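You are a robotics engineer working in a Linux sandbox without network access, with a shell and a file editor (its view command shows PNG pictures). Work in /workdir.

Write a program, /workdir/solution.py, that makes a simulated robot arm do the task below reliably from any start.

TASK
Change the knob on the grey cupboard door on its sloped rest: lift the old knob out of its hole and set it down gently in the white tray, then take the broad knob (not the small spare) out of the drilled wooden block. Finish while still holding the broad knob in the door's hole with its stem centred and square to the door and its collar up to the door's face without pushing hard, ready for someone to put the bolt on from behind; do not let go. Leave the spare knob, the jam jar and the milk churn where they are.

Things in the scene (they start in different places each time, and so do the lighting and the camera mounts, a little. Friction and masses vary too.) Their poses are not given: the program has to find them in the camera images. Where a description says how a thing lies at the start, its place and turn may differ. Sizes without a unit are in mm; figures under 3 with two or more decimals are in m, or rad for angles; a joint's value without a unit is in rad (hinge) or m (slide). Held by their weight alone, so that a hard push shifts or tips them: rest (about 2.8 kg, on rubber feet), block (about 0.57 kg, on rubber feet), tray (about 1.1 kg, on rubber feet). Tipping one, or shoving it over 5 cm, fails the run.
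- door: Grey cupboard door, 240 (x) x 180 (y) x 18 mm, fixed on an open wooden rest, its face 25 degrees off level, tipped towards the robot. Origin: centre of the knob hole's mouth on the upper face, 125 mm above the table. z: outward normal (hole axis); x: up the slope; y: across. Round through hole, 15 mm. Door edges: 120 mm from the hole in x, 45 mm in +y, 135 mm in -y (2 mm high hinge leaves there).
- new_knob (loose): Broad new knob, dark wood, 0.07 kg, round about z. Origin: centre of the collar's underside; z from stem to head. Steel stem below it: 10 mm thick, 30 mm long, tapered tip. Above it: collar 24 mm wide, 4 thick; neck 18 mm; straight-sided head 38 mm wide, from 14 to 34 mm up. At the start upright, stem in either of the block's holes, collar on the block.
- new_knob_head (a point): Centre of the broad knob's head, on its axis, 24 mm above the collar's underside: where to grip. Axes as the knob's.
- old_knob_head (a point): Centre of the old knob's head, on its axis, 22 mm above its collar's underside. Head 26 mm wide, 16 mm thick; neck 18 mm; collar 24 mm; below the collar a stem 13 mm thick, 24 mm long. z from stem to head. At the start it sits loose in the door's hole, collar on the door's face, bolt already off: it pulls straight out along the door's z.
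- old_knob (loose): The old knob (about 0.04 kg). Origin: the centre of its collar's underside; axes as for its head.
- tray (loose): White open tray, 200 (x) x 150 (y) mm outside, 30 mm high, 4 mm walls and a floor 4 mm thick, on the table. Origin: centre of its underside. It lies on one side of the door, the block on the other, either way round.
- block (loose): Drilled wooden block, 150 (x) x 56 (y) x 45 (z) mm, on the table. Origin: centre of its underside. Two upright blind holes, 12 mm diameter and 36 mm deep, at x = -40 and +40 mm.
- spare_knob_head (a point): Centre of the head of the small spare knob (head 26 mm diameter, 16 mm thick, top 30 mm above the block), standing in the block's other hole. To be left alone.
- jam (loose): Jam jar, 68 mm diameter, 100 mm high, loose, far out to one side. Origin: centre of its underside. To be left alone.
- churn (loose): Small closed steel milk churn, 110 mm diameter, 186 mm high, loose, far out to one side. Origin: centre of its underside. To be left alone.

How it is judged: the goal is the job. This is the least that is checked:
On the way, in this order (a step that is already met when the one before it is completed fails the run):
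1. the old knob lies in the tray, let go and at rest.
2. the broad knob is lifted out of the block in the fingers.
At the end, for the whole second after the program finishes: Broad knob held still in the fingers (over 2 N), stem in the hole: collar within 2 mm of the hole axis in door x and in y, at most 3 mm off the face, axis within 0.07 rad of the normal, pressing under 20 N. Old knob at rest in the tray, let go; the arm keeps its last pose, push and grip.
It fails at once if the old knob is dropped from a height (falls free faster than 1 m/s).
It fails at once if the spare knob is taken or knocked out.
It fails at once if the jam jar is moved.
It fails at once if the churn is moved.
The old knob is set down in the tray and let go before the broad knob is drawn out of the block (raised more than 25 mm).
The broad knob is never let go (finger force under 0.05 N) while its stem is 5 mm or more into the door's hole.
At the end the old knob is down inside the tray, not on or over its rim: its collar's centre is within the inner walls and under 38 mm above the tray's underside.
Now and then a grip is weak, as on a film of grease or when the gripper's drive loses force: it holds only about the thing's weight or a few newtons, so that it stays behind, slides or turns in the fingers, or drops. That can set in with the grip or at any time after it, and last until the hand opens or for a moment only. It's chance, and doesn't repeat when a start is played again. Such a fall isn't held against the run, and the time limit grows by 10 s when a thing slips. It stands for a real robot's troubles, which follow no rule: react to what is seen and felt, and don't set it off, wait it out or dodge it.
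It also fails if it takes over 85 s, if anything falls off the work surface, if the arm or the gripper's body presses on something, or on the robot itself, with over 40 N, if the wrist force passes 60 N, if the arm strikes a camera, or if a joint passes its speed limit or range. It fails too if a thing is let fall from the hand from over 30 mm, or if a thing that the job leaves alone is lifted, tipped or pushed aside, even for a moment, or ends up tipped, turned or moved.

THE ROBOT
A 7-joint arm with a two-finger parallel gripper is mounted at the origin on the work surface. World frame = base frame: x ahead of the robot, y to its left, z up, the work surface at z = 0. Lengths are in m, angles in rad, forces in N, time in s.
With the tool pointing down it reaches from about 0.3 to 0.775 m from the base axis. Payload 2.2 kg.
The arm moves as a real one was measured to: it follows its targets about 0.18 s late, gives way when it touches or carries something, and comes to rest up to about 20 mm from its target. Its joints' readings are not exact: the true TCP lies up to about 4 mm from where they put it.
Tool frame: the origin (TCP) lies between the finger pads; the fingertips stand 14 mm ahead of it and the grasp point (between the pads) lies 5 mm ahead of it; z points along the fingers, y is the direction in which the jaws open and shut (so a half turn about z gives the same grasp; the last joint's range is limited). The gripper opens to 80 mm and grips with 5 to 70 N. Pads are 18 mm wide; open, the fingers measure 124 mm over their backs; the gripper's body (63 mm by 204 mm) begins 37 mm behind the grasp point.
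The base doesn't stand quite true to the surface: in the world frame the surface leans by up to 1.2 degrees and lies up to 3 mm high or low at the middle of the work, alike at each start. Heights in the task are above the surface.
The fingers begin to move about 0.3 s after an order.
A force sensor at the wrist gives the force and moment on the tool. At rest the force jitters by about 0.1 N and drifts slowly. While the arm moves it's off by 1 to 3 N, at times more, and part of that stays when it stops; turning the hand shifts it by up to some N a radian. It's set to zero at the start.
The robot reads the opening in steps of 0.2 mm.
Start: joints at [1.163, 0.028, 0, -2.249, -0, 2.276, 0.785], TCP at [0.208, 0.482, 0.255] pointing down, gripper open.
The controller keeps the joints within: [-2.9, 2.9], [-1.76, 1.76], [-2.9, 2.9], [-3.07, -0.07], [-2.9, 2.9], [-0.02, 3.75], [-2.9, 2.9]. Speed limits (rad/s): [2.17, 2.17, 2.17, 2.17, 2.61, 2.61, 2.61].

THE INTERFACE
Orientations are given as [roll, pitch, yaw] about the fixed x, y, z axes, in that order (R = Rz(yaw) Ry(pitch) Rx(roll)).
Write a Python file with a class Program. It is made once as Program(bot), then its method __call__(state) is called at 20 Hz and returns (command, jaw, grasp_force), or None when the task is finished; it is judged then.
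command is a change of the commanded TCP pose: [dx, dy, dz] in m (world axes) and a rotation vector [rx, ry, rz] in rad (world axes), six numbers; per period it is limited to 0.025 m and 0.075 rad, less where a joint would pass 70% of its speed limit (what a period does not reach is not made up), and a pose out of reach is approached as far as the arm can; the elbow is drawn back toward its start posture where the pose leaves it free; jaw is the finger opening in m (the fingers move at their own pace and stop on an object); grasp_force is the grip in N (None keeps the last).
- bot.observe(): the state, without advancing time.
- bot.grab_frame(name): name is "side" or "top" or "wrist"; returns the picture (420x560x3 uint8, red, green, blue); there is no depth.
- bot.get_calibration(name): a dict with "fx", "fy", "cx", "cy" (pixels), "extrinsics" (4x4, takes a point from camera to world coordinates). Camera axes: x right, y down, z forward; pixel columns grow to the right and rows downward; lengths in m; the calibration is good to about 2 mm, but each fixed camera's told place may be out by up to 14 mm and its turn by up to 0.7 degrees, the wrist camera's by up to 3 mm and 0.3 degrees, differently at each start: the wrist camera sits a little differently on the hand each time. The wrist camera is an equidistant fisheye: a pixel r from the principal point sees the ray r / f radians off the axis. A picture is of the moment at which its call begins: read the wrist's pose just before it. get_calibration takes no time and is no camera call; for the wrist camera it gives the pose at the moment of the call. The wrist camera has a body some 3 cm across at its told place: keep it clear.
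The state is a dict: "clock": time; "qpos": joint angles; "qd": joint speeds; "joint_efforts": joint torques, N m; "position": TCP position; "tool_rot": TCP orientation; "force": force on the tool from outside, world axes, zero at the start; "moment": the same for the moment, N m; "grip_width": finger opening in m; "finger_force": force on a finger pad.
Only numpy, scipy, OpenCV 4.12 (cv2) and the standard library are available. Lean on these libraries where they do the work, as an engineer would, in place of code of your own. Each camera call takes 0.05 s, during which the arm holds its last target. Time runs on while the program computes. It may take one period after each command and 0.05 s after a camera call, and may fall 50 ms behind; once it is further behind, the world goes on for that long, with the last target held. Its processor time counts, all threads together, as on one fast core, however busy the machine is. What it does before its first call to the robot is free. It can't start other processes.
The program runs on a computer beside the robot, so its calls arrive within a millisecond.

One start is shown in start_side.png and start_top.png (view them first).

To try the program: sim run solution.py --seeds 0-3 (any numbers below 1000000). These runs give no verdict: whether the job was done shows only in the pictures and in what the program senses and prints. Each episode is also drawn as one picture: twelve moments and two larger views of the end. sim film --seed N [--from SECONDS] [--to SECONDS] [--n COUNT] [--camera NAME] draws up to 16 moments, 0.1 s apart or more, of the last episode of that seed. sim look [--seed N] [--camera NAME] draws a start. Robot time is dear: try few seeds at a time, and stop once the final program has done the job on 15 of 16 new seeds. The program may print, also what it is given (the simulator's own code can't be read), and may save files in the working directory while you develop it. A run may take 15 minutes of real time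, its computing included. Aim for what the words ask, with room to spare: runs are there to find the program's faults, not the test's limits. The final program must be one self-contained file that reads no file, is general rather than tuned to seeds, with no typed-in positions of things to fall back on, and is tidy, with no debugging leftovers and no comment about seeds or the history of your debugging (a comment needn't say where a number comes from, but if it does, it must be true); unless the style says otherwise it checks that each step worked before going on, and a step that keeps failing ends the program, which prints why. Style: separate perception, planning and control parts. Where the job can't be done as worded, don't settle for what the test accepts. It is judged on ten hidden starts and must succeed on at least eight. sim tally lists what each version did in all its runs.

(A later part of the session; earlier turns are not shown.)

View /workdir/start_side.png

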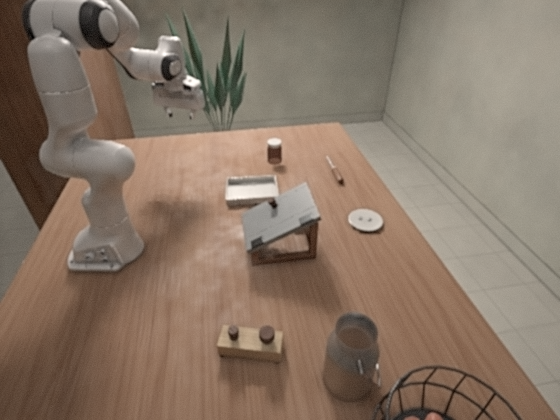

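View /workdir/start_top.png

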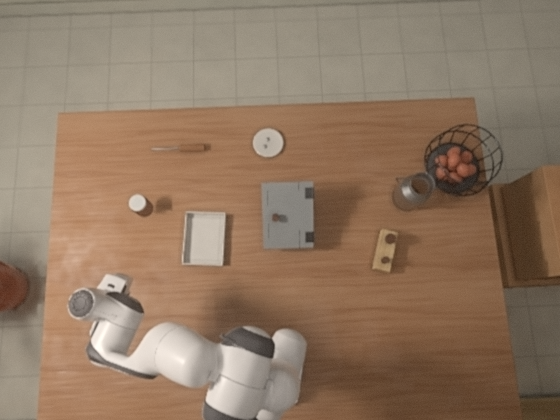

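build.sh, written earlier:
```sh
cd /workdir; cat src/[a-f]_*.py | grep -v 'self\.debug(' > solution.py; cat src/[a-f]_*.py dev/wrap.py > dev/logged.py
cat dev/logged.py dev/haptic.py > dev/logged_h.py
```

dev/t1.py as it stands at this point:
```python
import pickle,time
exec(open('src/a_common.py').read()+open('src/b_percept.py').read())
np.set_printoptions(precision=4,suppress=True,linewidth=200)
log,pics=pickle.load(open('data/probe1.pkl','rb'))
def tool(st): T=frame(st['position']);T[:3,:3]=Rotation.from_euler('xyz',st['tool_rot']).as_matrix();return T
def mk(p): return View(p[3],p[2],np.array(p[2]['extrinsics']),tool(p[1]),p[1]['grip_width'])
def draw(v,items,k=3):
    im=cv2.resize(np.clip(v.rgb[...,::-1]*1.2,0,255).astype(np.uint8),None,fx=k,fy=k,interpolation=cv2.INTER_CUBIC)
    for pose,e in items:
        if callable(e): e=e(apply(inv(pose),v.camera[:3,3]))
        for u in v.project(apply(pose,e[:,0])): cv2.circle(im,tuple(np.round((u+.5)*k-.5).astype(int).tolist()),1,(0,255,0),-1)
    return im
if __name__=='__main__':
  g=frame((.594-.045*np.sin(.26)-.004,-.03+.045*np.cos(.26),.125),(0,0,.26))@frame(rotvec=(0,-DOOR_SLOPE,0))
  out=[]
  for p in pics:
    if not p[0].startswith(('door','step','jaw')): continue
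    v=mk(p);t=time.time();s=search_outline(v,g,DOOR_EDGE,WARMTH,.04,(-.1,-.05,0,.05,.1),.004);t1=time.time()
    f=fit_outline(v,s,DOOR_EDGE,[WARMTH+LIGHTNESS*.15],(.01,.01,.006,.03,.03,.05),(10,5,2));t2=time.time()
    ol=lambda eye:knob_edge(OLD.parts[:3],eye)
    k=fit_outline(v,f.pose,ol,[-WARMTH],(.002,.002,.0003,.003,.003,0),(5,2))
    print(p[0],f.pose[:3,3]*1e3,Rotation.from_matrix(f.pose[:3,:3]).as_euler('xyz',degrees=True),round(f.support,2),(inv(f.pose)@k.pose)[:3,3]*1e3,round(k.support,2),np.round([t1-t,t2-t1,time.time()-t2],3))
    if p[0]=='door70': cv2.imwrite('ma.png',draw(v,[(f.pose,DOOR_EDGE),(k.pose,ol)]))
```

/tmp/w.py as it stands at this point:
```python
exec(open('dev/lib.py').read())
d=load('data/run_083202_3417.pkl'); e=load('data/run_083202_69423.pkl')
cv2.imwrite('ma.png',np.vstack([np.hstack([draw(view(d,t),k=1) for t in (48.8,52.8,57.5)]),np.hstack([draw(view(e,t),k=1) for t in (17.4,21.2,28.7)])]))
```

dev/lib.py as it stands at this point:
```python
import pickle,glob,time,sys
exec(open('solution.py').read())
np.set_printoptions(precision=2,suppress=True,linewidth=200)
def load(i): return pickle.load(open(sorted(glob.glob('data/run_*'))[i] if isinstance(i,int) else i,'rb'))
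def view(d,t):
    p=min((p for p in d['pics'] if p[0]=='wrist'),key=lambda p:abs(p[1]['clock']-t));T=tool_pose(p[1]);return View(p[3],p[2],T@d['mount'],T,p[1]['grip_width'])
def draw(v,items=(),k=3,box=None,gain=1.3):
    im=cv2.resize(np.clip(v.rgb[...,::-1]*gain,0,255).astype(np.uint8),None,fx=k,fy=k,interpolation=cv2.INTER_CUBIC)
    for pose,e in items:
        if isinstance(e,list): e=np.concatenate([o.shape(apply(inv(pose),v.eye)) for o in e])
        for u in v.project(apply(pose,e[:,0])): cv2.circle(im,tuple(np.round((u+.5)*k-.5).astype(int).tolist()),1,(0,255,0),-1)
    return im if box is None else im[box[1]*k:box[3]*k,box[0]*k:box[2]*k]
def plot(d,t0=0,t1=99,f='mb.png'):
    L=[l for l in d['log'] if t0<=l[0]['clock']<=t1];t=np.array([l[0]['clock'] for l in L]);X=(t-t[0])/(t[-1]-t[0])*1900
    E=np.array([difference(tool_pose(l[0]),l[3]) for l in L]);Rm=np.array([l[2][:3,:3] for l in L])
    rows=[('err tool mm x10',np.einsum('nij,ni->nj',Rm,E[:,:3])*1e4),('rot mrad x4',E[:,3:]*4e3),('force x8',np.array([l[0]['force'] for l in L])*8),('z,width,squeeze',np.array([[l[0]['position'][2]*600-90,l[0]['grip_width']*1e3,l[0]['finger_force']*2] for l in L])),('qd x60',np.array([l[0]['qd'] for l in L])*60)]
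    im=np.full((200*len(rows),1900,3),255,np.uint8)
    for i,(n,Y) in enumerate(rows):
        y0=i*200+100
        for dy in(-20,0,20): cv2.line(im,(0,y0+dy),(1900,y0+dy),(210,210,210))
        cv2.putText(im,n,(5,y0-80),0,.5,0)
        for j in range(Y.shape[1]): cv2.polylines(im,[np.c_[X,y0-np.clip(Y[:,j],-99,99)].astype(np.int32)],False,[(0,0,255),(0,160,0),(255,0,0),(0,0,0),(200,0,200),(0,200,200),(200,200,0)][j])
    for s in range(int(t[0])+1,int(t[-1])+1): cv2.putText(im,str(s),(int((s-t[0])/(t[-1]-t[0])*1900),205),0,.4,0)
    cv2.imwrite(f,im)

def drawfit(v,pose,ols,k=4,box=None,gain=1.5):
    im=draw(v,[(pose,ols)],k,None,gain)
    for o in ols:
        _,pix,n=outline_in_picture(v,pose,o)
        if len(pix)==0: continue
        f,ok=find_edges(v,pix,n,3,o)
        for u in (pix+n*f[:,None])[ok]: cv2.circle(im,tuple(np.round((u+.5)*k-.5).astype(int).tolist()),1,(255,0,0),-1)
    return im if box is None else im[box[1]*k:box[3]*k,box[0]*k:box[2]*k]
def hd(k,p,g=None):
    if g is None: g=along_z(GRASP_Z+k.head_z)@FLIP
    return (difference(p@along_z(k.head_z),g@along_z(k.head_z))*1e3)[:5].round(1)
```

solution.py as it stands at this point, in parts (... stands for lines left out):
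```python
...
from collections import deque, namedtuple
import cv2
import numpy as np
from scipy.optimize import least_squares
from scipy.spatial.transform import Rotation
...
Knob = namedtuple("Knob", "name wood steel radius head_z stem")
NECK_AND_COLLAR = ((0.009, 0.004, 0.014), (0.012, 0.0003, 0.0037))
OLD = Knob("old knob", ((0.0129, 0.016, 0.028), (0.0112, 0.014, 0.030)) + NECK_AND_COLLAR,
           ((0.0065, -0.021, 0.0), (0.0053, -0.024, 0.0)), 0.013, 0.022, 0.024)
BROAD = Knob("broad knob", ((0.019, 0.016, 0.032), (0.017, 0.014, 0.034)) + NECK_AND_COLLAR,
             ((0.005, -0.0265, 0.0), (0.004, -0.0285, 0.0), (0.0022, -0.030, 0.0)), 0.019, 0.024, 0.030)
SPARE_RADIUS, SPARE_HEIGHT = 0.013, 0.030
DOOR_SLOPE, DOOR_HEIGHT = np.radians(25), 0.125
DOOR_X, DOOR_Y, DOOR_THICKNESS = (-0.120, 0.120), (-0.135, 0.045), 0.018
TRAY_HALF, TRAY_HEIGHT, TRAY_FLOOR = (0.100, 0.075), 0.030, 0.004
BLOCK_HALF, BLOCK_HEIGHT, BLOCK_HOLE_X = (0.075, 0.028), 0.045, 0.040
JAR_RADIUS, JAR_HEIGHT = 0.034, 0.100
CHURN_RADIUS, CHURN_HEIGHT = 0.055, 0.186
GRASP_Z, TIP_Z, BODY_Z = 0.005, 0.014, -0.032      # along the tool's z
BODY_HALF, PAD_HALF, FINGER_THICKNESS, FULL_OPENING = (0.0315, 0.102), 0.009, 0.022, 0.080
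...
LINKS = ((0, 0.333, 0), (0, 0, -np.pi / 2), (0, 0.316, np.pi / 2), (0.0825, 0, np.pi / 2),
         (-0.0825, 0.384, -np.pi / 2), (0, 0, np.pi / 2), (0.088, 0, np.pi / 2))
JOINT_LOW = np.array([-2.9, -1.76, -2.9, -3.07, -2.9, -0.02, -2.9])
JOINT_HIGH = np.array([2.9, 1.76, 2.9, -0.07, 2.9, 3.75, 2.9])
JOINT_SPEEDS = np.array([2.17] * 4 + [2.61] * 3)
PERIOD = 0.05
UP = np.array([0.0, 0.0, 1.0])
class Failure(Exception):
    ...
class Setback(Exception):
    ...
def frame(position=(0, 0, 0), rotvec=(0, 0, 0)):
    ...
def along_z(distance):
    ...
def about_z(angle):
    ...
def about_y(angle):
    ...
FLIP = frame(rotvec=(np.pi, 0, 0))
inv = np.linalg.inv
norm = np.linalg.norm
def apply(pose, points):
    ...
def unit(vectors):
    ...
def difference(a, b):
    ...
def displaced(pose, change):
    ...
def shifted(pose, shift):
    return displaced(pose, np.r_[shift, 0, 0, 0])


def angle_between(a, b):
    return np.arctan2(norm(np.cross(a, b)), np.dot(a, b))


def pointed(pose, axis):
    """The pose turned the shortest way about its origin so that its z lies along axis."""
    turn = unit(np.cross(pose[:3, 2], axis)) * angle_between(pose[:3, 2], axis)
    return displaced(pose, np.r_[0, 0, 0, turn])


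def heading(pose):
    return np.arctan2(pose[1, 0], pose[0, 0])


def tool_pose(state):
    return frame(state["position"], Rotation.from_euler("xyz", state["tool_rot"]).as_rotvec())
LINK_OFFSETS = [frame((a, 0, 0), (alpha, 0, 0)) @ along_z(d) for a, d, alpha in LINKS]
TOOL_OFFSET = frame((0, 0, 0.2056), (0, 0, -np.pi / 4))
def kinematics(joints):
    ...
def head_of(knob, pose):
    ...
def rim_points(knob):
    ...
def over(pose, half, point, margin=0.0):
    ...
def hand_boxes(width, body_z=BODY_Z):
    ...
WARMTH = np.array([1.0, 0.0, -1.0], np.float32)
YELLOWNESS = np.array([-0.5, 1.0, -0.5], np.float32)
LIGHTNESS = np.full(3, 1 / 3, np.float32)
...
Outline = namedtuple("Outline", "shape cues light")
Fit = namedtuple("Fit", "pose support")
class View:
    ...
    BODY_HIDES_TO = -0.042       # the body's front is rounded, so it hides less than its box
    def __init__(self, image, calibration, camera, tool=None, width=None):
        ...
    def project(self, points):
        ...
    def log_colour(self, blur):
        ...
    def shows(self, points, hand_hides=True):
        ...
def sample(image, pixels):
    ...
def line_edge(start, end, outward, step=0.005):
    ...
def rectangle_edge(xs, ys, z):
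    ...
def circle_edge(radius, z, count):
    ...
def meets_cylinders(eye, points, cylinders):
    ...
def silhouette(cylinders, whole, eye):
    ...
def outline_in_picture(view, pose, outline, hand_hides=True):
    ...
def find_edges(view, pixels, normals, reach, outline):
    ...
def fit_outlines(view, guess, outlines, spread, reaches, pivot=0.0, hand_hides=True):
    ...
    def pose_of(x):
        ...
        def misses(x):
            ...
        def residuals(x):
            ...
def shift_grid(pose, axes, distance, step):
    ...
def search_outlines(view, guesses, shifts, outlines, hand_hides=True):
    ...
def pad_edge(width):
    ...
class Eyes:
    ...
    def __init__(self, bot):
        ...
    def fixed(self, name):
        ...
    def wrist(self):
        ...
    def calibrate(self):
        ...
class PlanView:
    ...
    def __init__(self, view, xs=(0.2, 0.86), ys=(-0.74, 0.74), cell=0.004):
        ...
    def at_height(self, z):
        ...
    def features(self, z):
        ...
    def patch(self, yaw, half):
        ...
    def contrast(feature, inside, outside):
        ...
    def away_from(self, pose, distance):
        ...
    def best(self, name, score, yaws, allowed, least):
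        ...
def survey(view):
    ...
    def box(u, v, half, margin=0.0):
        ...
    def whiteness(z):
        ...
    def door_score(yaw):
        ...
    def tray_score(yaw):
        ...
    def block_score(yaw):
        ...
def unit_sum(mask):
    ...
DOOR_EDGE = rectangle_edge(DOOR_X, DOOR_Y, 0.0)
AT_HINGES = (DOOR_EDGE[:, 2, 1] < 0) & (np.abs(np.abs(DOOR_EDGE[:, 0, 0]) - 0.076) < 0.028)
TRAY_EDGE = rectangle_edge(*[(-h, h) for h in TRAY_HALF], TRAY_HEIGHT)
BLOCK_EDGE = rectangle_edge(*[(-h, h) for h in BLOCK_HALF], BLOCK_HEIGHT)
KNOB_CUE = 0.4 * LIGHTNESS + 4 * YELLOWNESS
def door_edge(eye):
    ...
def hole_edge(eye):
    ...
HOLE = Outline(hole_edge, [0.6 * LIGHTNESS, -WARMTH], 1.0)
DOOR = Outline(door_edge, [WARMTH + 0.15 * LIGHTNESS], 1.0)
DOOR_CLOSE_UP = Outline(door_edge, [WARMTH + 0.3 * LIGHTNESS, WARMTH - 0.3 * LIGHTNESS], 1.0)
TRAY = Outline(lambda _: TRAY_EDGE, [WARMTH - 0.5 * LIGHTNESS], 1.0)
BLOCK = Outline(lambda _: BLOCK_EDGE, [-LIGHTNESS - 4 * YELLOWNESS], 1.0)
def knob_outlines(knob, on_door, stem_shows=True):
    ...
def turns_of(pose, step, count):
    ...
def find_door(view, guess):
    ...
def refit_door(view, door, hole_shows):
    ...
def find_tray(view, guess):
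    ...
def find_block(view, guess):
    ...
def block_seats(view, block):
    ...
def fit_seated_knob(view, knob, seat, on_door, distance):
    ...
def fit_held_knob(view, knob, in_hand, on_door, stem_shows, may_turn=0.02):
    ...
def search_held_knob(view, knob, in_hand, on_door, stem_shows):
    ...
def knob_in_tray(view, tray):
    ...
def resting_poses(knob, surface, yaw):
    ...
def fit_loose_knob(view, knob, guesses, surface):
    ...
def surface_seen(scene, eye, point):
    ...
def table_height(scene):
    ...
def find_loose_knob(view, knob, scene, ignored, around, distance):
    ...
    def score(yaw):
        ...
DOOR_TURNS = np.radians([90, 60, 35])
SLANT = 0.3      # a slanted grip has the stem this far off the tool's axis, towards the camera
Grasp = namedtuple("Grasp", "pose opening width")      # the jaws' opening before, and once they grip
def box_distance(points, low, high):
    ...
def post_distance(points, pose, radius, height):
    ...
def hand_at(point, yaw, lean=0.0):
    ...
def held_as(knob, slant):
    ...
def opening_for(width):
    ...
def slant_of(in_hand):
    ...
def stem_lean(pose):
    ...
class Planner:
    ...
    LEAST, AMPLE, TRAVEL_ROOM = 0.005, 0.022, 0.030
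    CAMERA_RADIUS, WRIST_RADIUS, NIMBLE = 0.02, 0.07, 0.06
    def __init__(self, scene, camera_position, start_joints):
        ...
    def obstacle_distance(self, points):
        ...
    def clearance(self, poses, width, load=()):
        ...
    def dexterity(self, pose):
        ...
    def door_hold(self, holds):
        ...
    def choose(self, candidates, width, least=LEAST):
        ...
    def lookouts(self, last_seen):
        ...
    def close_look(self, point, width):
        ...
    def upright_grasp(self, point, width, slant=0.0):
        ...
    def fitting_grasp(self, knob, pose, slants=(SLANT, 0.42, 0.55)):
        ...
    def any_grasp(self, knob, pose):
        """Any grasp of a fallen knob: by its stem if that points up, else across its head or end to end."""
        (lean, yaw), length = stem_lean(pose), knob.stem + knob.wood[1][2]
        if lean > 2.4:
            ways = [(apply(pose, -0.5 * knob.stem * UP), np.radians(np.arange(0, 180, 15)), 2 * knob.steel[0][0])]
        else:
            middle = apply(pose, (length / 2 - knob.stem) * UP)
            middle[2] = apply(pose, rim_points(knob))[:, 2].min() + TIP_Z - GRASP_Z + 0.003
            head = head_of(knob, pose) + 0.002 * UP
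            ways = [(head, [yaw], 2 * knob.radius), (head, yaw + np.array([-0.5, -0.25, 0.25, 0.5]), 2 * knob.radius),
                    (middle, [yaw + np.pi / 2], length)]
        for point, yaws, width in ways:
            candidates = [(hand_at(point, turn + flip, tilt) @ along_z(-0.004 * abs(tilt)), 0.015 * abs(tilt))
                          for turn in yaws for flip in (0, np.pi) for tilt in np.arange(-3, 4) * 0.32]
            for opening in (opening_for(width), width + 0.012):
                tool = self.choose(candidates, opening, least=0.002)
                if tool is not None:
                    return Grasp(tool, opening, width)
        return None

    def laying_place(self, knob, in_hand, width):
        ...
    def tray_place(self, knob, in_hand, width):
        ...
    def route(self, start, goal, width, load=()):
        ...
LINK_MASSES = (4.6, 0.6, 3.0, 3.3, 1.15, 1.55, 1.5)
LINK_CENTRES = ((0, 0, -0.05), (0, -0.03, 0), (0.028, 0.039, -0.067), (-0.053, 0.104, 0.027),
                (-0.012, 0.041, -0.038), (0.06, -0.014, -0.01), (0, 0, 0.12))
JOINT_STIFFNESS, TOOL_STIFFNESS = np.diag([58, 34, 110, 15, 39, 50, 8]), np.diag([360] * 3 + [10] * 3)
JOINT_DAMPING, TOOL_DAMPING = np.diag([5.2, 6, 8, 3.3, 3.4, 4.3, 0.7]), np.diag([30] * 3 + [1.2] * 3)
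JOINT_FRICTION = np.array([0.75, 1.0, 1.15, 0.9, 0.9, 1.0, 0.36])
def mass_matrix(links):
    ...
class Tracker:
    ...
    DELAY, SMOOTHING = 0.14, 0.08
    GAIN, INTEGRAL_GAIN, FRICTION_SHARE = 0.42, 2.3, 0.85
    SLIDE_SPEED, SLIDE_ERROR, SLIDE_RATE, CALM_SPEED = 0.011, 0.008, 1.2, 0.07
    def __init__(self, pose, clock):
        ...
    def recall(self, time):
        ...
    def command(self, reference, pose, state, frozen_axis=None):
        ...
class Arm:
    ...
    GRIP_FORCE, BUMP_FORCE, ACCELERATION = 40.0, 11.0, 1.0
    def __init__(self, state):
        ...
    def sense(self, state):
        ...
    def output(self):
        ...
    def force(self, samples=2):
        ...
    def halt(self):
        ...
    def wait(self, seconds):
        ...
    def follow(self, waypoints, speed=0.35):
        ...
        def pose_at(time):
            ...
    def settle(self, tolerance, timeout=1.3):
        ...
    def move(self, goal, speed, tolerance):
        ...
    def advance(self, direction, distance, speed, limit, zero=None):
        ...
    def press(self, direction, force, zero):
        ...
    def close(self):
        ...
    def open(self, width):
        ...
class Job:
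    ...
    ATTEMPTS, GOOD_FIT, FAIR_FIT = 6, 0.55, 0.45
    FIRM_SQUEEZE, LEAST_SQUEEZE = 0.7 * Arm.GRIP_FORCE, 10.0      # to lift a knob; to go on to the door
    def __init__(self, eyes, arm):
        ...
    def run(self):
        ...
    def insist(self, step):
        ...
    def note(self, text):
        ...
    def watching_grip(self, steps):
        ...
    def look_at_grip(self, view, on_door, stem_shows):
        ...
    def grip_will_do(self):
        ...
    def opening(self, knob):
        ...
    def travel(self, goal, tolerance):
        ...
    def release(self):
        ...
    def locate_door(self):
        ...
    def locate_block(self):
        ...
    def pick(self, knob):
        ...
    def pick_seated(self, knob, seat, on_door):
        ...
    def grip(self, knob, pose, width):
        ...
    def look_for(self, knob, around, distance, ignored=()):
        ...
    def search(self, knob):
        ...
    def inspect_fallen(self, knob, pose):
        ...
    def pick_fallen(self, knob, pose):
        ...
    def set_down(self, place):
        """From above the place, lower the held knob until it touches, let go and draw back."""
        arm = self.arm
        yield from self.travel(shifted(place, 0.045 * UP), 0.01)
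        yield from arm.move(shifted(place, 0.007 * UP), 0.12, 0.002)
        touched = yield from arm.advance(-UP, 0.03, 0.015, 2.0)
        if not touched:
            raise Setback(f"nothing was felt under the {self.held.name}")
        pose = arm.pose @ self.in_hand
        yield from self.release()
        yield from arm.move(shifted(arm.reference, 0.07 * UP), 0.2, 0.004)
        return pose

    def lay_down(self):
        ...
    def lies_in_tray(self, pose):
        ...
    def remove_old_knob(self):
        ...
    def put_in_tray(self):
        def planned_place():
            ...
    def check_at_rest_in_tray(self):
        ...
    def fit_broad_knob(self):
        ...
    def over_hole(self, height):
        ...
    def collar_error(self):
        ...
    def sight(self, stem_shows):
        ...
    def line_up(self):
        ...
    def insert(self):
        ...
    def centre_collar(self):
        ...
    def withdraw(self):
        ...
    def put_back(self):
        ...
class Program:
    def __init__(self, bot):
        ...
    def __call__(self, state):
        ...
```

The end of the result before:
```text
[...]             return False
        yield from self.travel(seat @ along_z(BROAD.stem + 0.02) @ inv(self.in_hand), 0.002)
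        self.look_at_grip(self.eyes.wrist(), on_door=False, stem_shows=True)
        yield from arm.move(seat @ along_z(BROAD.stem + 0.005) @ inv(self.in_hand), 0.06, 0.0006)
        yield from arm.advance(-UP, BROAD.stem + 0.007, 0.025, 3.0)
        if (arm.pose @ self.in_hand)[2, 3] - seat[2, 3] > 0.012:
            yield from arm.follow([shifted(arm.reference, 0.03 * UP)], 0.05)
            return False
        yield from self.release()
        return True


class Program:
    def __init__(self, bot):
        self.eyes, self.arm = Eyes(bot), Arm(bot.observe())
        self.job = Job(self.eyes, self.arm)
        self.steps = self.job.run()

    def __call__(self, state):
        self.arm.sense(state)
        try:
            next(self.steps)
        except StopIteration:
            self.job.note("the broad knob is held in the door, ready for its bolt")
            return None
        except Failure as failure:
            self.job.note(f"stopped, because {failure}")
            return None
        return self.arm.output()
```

```bash
cd /workdir && python3 - <<'E'
s=open('src/a_common.py').read()
i=s.index('def pointed'); j=s.index('def heading'); s=s[:i]+s[j:]
open('src/a_common.py','w').write(s)
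s=open('src/d_plan.py').read()
a='''            ways = [(head, [yaw], 2 * knob.radius), (head, yaw + np.array([-0.5, -0.25, 0.25, 0.5]), 2 * knob.radius),
'''
assert a in s
s=s.replace(a,'''            ways = [(head, [yaw], 2 * knob.radius),
                    (head, yaw + np.array([-0.5, -0.25, 0.25, 0.5]), 2 * knob.radius),
''')
open('src/d_plan.py','w').write(s)
s=open('src/f_task.py').read()
s=s.replace('''        touched = yield from arm.advance(-UP, 0.03, 0.015, 2.0)
        self.debug('touch', touched, (arm.pose[2, 3] - place[2, 3]) * 1e3)
        if not touched:
''','''        if not (yield from arm.advance(-UP, 0.03, 0.015, 2.0)):
''')
open('src/f_task.py','w').write(s)
E
sh build.sh; grep -n -i 'debug\|seed' solution.py; python3 -c "import solution"; sim run solution.py --seeds 100-103
```

```text
seed 100: ran (44.56 s, 2.06 s of it while the program computed)
  peaks (forces smoothed over 0.04 s; joint_speed as a share of its limit): {'wrist_N': 2.55, 'joint_speed': 0.44}
  printed:
    18.3 s: the old knob is not to be seen in the tray; trying again
    43.2 s: collar at x +0.4 mm, y +0.3 mm, +0.1 mm off the face, 0.002 rad off square, pressing 2.2 N, squeezed with 40 N
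    43.2 s: the broad knob is held in the door, ready for its bolt
seed 101: ran (35.83 s, 0.33 s of it while the program computed)
  peaks (forces smoothed over 0.04 s; joint_speed as a share of its limit): {'wrist_N': 3.22, 'joint_speed': 0.44}
  printed:
    34.5 s: collar at x +0.5 mm, y -0.4 mm, +0.6 mm off the face, 0.002 rad off square, pressing 2.1 N, squeezed with 40 N
    34.5 s: the broad knob is held in the door, ready for its bolt
seed 102: ran (36.08 s, 0.33 s of it while the program computed)
  peaks (forces smoothed over 0.04 s; joint_speed as a share of its limit): {'wrist_N': 2.41, 'joint_speed': 0.36}
  printed:
    34.7 s: collar at x +0.5 mm, y -0.1 mm, +0.5 mm off the face, 0.002 rad off square, pressing 1.8 N, squeezed with 40 N
    34.7 s: the broad knob is held in the door, ready for its bolt
seed 103: ran (36.34 s, 0.34 s of it while the program computed)
  peaks (forces smoothed over 0.04 s; joint_speed as a share of its limit): {'wrist_N': 2.26, 'joint_speed': 0.65}
  printed:
    35.0 s: collar at x +0.1 mm, y -0.4 mm, +0.5 mm off the face, 0.001 rad off square, pressing 2.5 N, squeezed with 40 N
    35.0 s: the broad knob is held in the door, ready for its bolt
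seed 100 drawn, picture: /workdir/pics/film_31_100.png
seed 101 drawn, picture: /workdir/pics/film_31_101.png
seed 102 drawn, picture: /workdir/pics/film_31_102.png
seed 103 drawn, picture: /workdir/pics/film_31_103.png
4 run
```

View /workdir/pics/film_31_100.png

```bash
cd /workdir && sim film --seed 100 --from 15 --to 26 --n 12 --camera wrist
```

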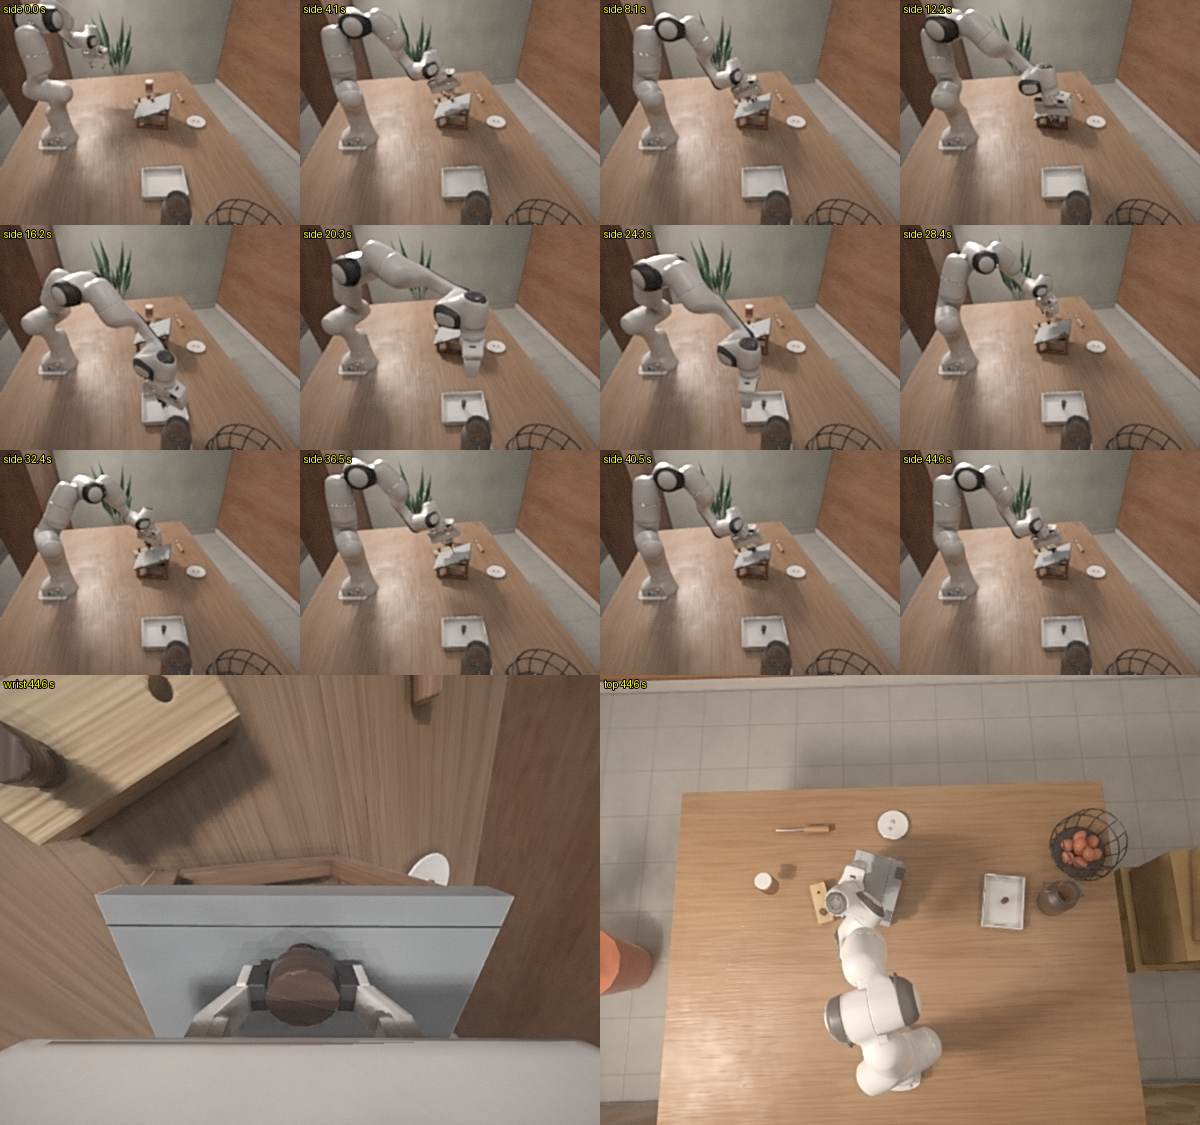

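```text
picture: /workdir/pics/part_1_100.png
```

View /workdir/pics/part_1_100.png

```bash
cd /workdir && cat > /tmp/w.py <<'E'
exec(open('dev/lib.py').read())
for f in sorted(glob.glob('data/run_*')):
    d=load(f)
    if 'hand' not in d or len(d['log'])<600: continue
    tray=d['scene']['tray']
    for p in d['pics']:
        if p[0]!='wrist' or p[1]['grip_width']<.04: continue
        q=apply(inv(tray),p[1]['position'])
        if norm(q[:2])<.05 and q[2]<.14:
            v=view(d,p[1]['clock'])
            xs, ys = (np.arange(-half + 0.006, half - 0.005, 0.001) for half in TRAY_HALF)
            points = apply(tray, np.dstack(np.meshgrid(xs, ys, [0.025])).reshape(len(ys), len(xs), 3))
            colour, seen = sample(v.log_colour(1.5), v.project(points)), v.shows(points)
            c = colour - np.median(colour[seen], axis=0); m=seen&(c@WARMTH>.15)&(c@LIGHTNESS<-.25)
            m=cv2.morphologyEx(m.astype(np.uint8), cv2.MORPH_OPEN, np.ones((7, 7), np.uint8))>0
            patch=cv2.morphologyEx((m&(c@YELLOWNESS<-.025)).astype(np.uint8), cv2.MORPH_OPEN, np.ones((7, 7), np.uint8)) > 0
            print(f[9:21],m.sum(),patch.sum(),np.percentile(c[m]@YELLOWNESS,[10,50,90])*100,np.percentile(c[m]@WARMTH,[10,50,90]),np.percentile(c[m]@LIGHTNESS,[10,50,90])); break
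E
python3 /tmp/w.py
```

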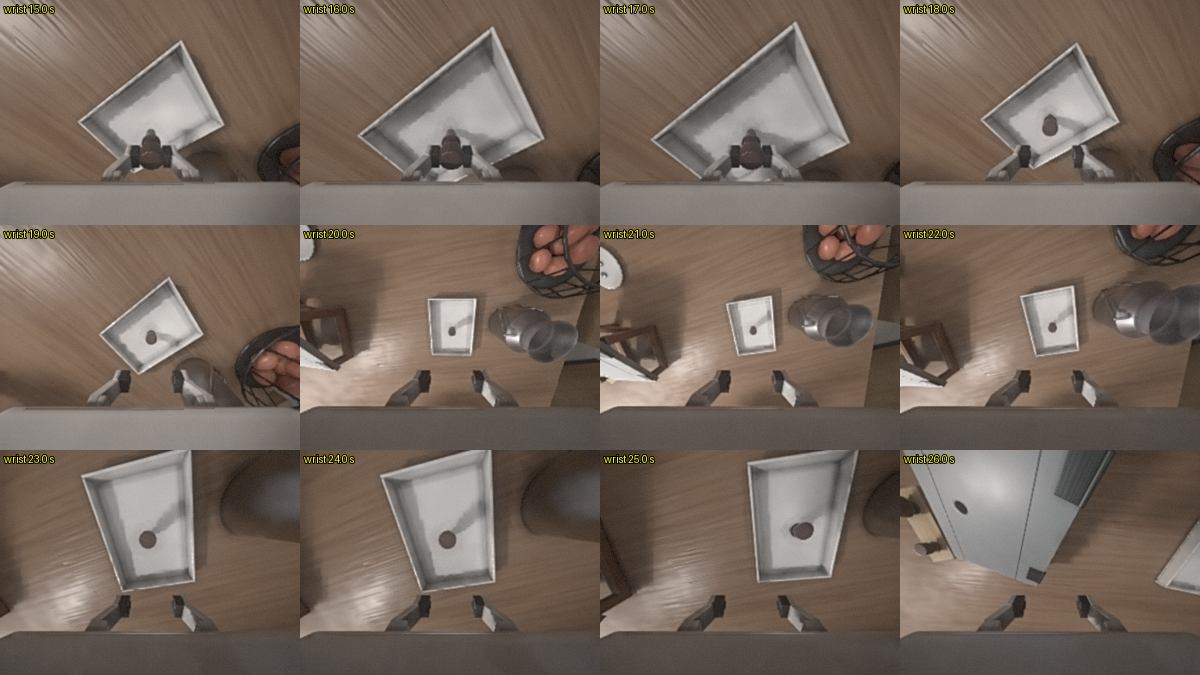

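```text
080953_47059 805 805 [-6.42 -5.9  -4.38] [0.18 0.27 0.29] [-0.86 -0.77 -0.62]
080953_4889. 688 688 [-5.1  -4.77 -3.96] [0.18 0.22 0.23] [-0.74 -0.7  -0.6 ]
080953_8427. 856 856 [-5.6  -5.23 -3.78] [0.19 0.3  0.32] [-0.95 -0.9  -0.71]
081146_63642 732 727 [-3.62 -3.35 -2.96] [0.18 0.23 0.24] [-0.81 -0.79 -0.65]
081146_63649 938 938 [-5.44 -4.93 -4.09] [0.22 0.29 0.33] [-0.72 -0.64 -0.55]
081229_35991 717 717 [-6.55 -6.17 -4.43] [0.19 0.28 0.29] [-1.   -0.95 -0.81]
081229_94107 954 954 [-7.35 -6.97 -5.7 ] [0.23 0.28 0.31] [-0.9  -0.85 -0.78]
081230_25971 712 712 [-5.2  -4.74 -3.52] [0.18 0.26 0.27] [-0.96 -0.89 -0.71]
081230_90199 741 741 [-6.46 -6.12 -4.95] [0.19 0.24 0.25] [-0.62 -0.42 -0.39]
081617_19670 313 313 [-6.33 -4.93 -4.33] [0.16 0.19 0.26] [-1.2  -0.88 -0.71]
081617_59993 1196 1196 [-4.79 -4.34 -3.54] [0.2  0.28 0.3 ] [-0.7  -0.63 -0.48]
081808_74393 337 320 [-3.1  -2.86 -2.67] [0.15 0.15 0.16] [-0.76 -0.75 -0.72]
082808_18043 353 345 [-2.97 -2.8  -2.66] [0.15 0.15 0.16] [-0.76 -0.75 -0.72]
082808_4638. 805 805 [-4.43 -4.12 -3.57] [0.17 0.21 0.22] [-0.79 -0.76 -0.7 ]
082808_67707 1154 1154 [-4.58 -4.25 -3.44] [0.19 0.27 0.29] [-0.67 -0.59 -0.46]
083202_3417. 419 389 [-3.08 -2.86 -2.68] [0.15 0.16 0.16] [-0.75 -0.74 -0.71]
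083202_58051 729 729 [-4.64 -4.31 -3.65] [0.2  0.26 0.28] [-0.79 -0.72 -0.65]
083202_69423 563 563 [-5.36 -4.68 -4.11] [0.16 0.19 0.22] [-0.73 -0.66 -0.6 ]
083202_71903 557 557 [-5.54 -5.16 -4.22] [0.19 0.26 0.28] [-0.75 -0.66 -0.58]
083434_15398 439 415 [-3.04 -2.83 -2.65] [0.15 0.16 0.16] [-0.75 -0.74 -0.71]
083435_27502 803 803 [-7.3  -6.83 -5.  ] [0.18 0.25 0.27] [-0.9  -0.84 -0.71]
083435_46224 907 907 [-5.31 -4.96 -3.88] [0.19 0.29 0.3 ] [-0.92 -0.88 -0.62]
```

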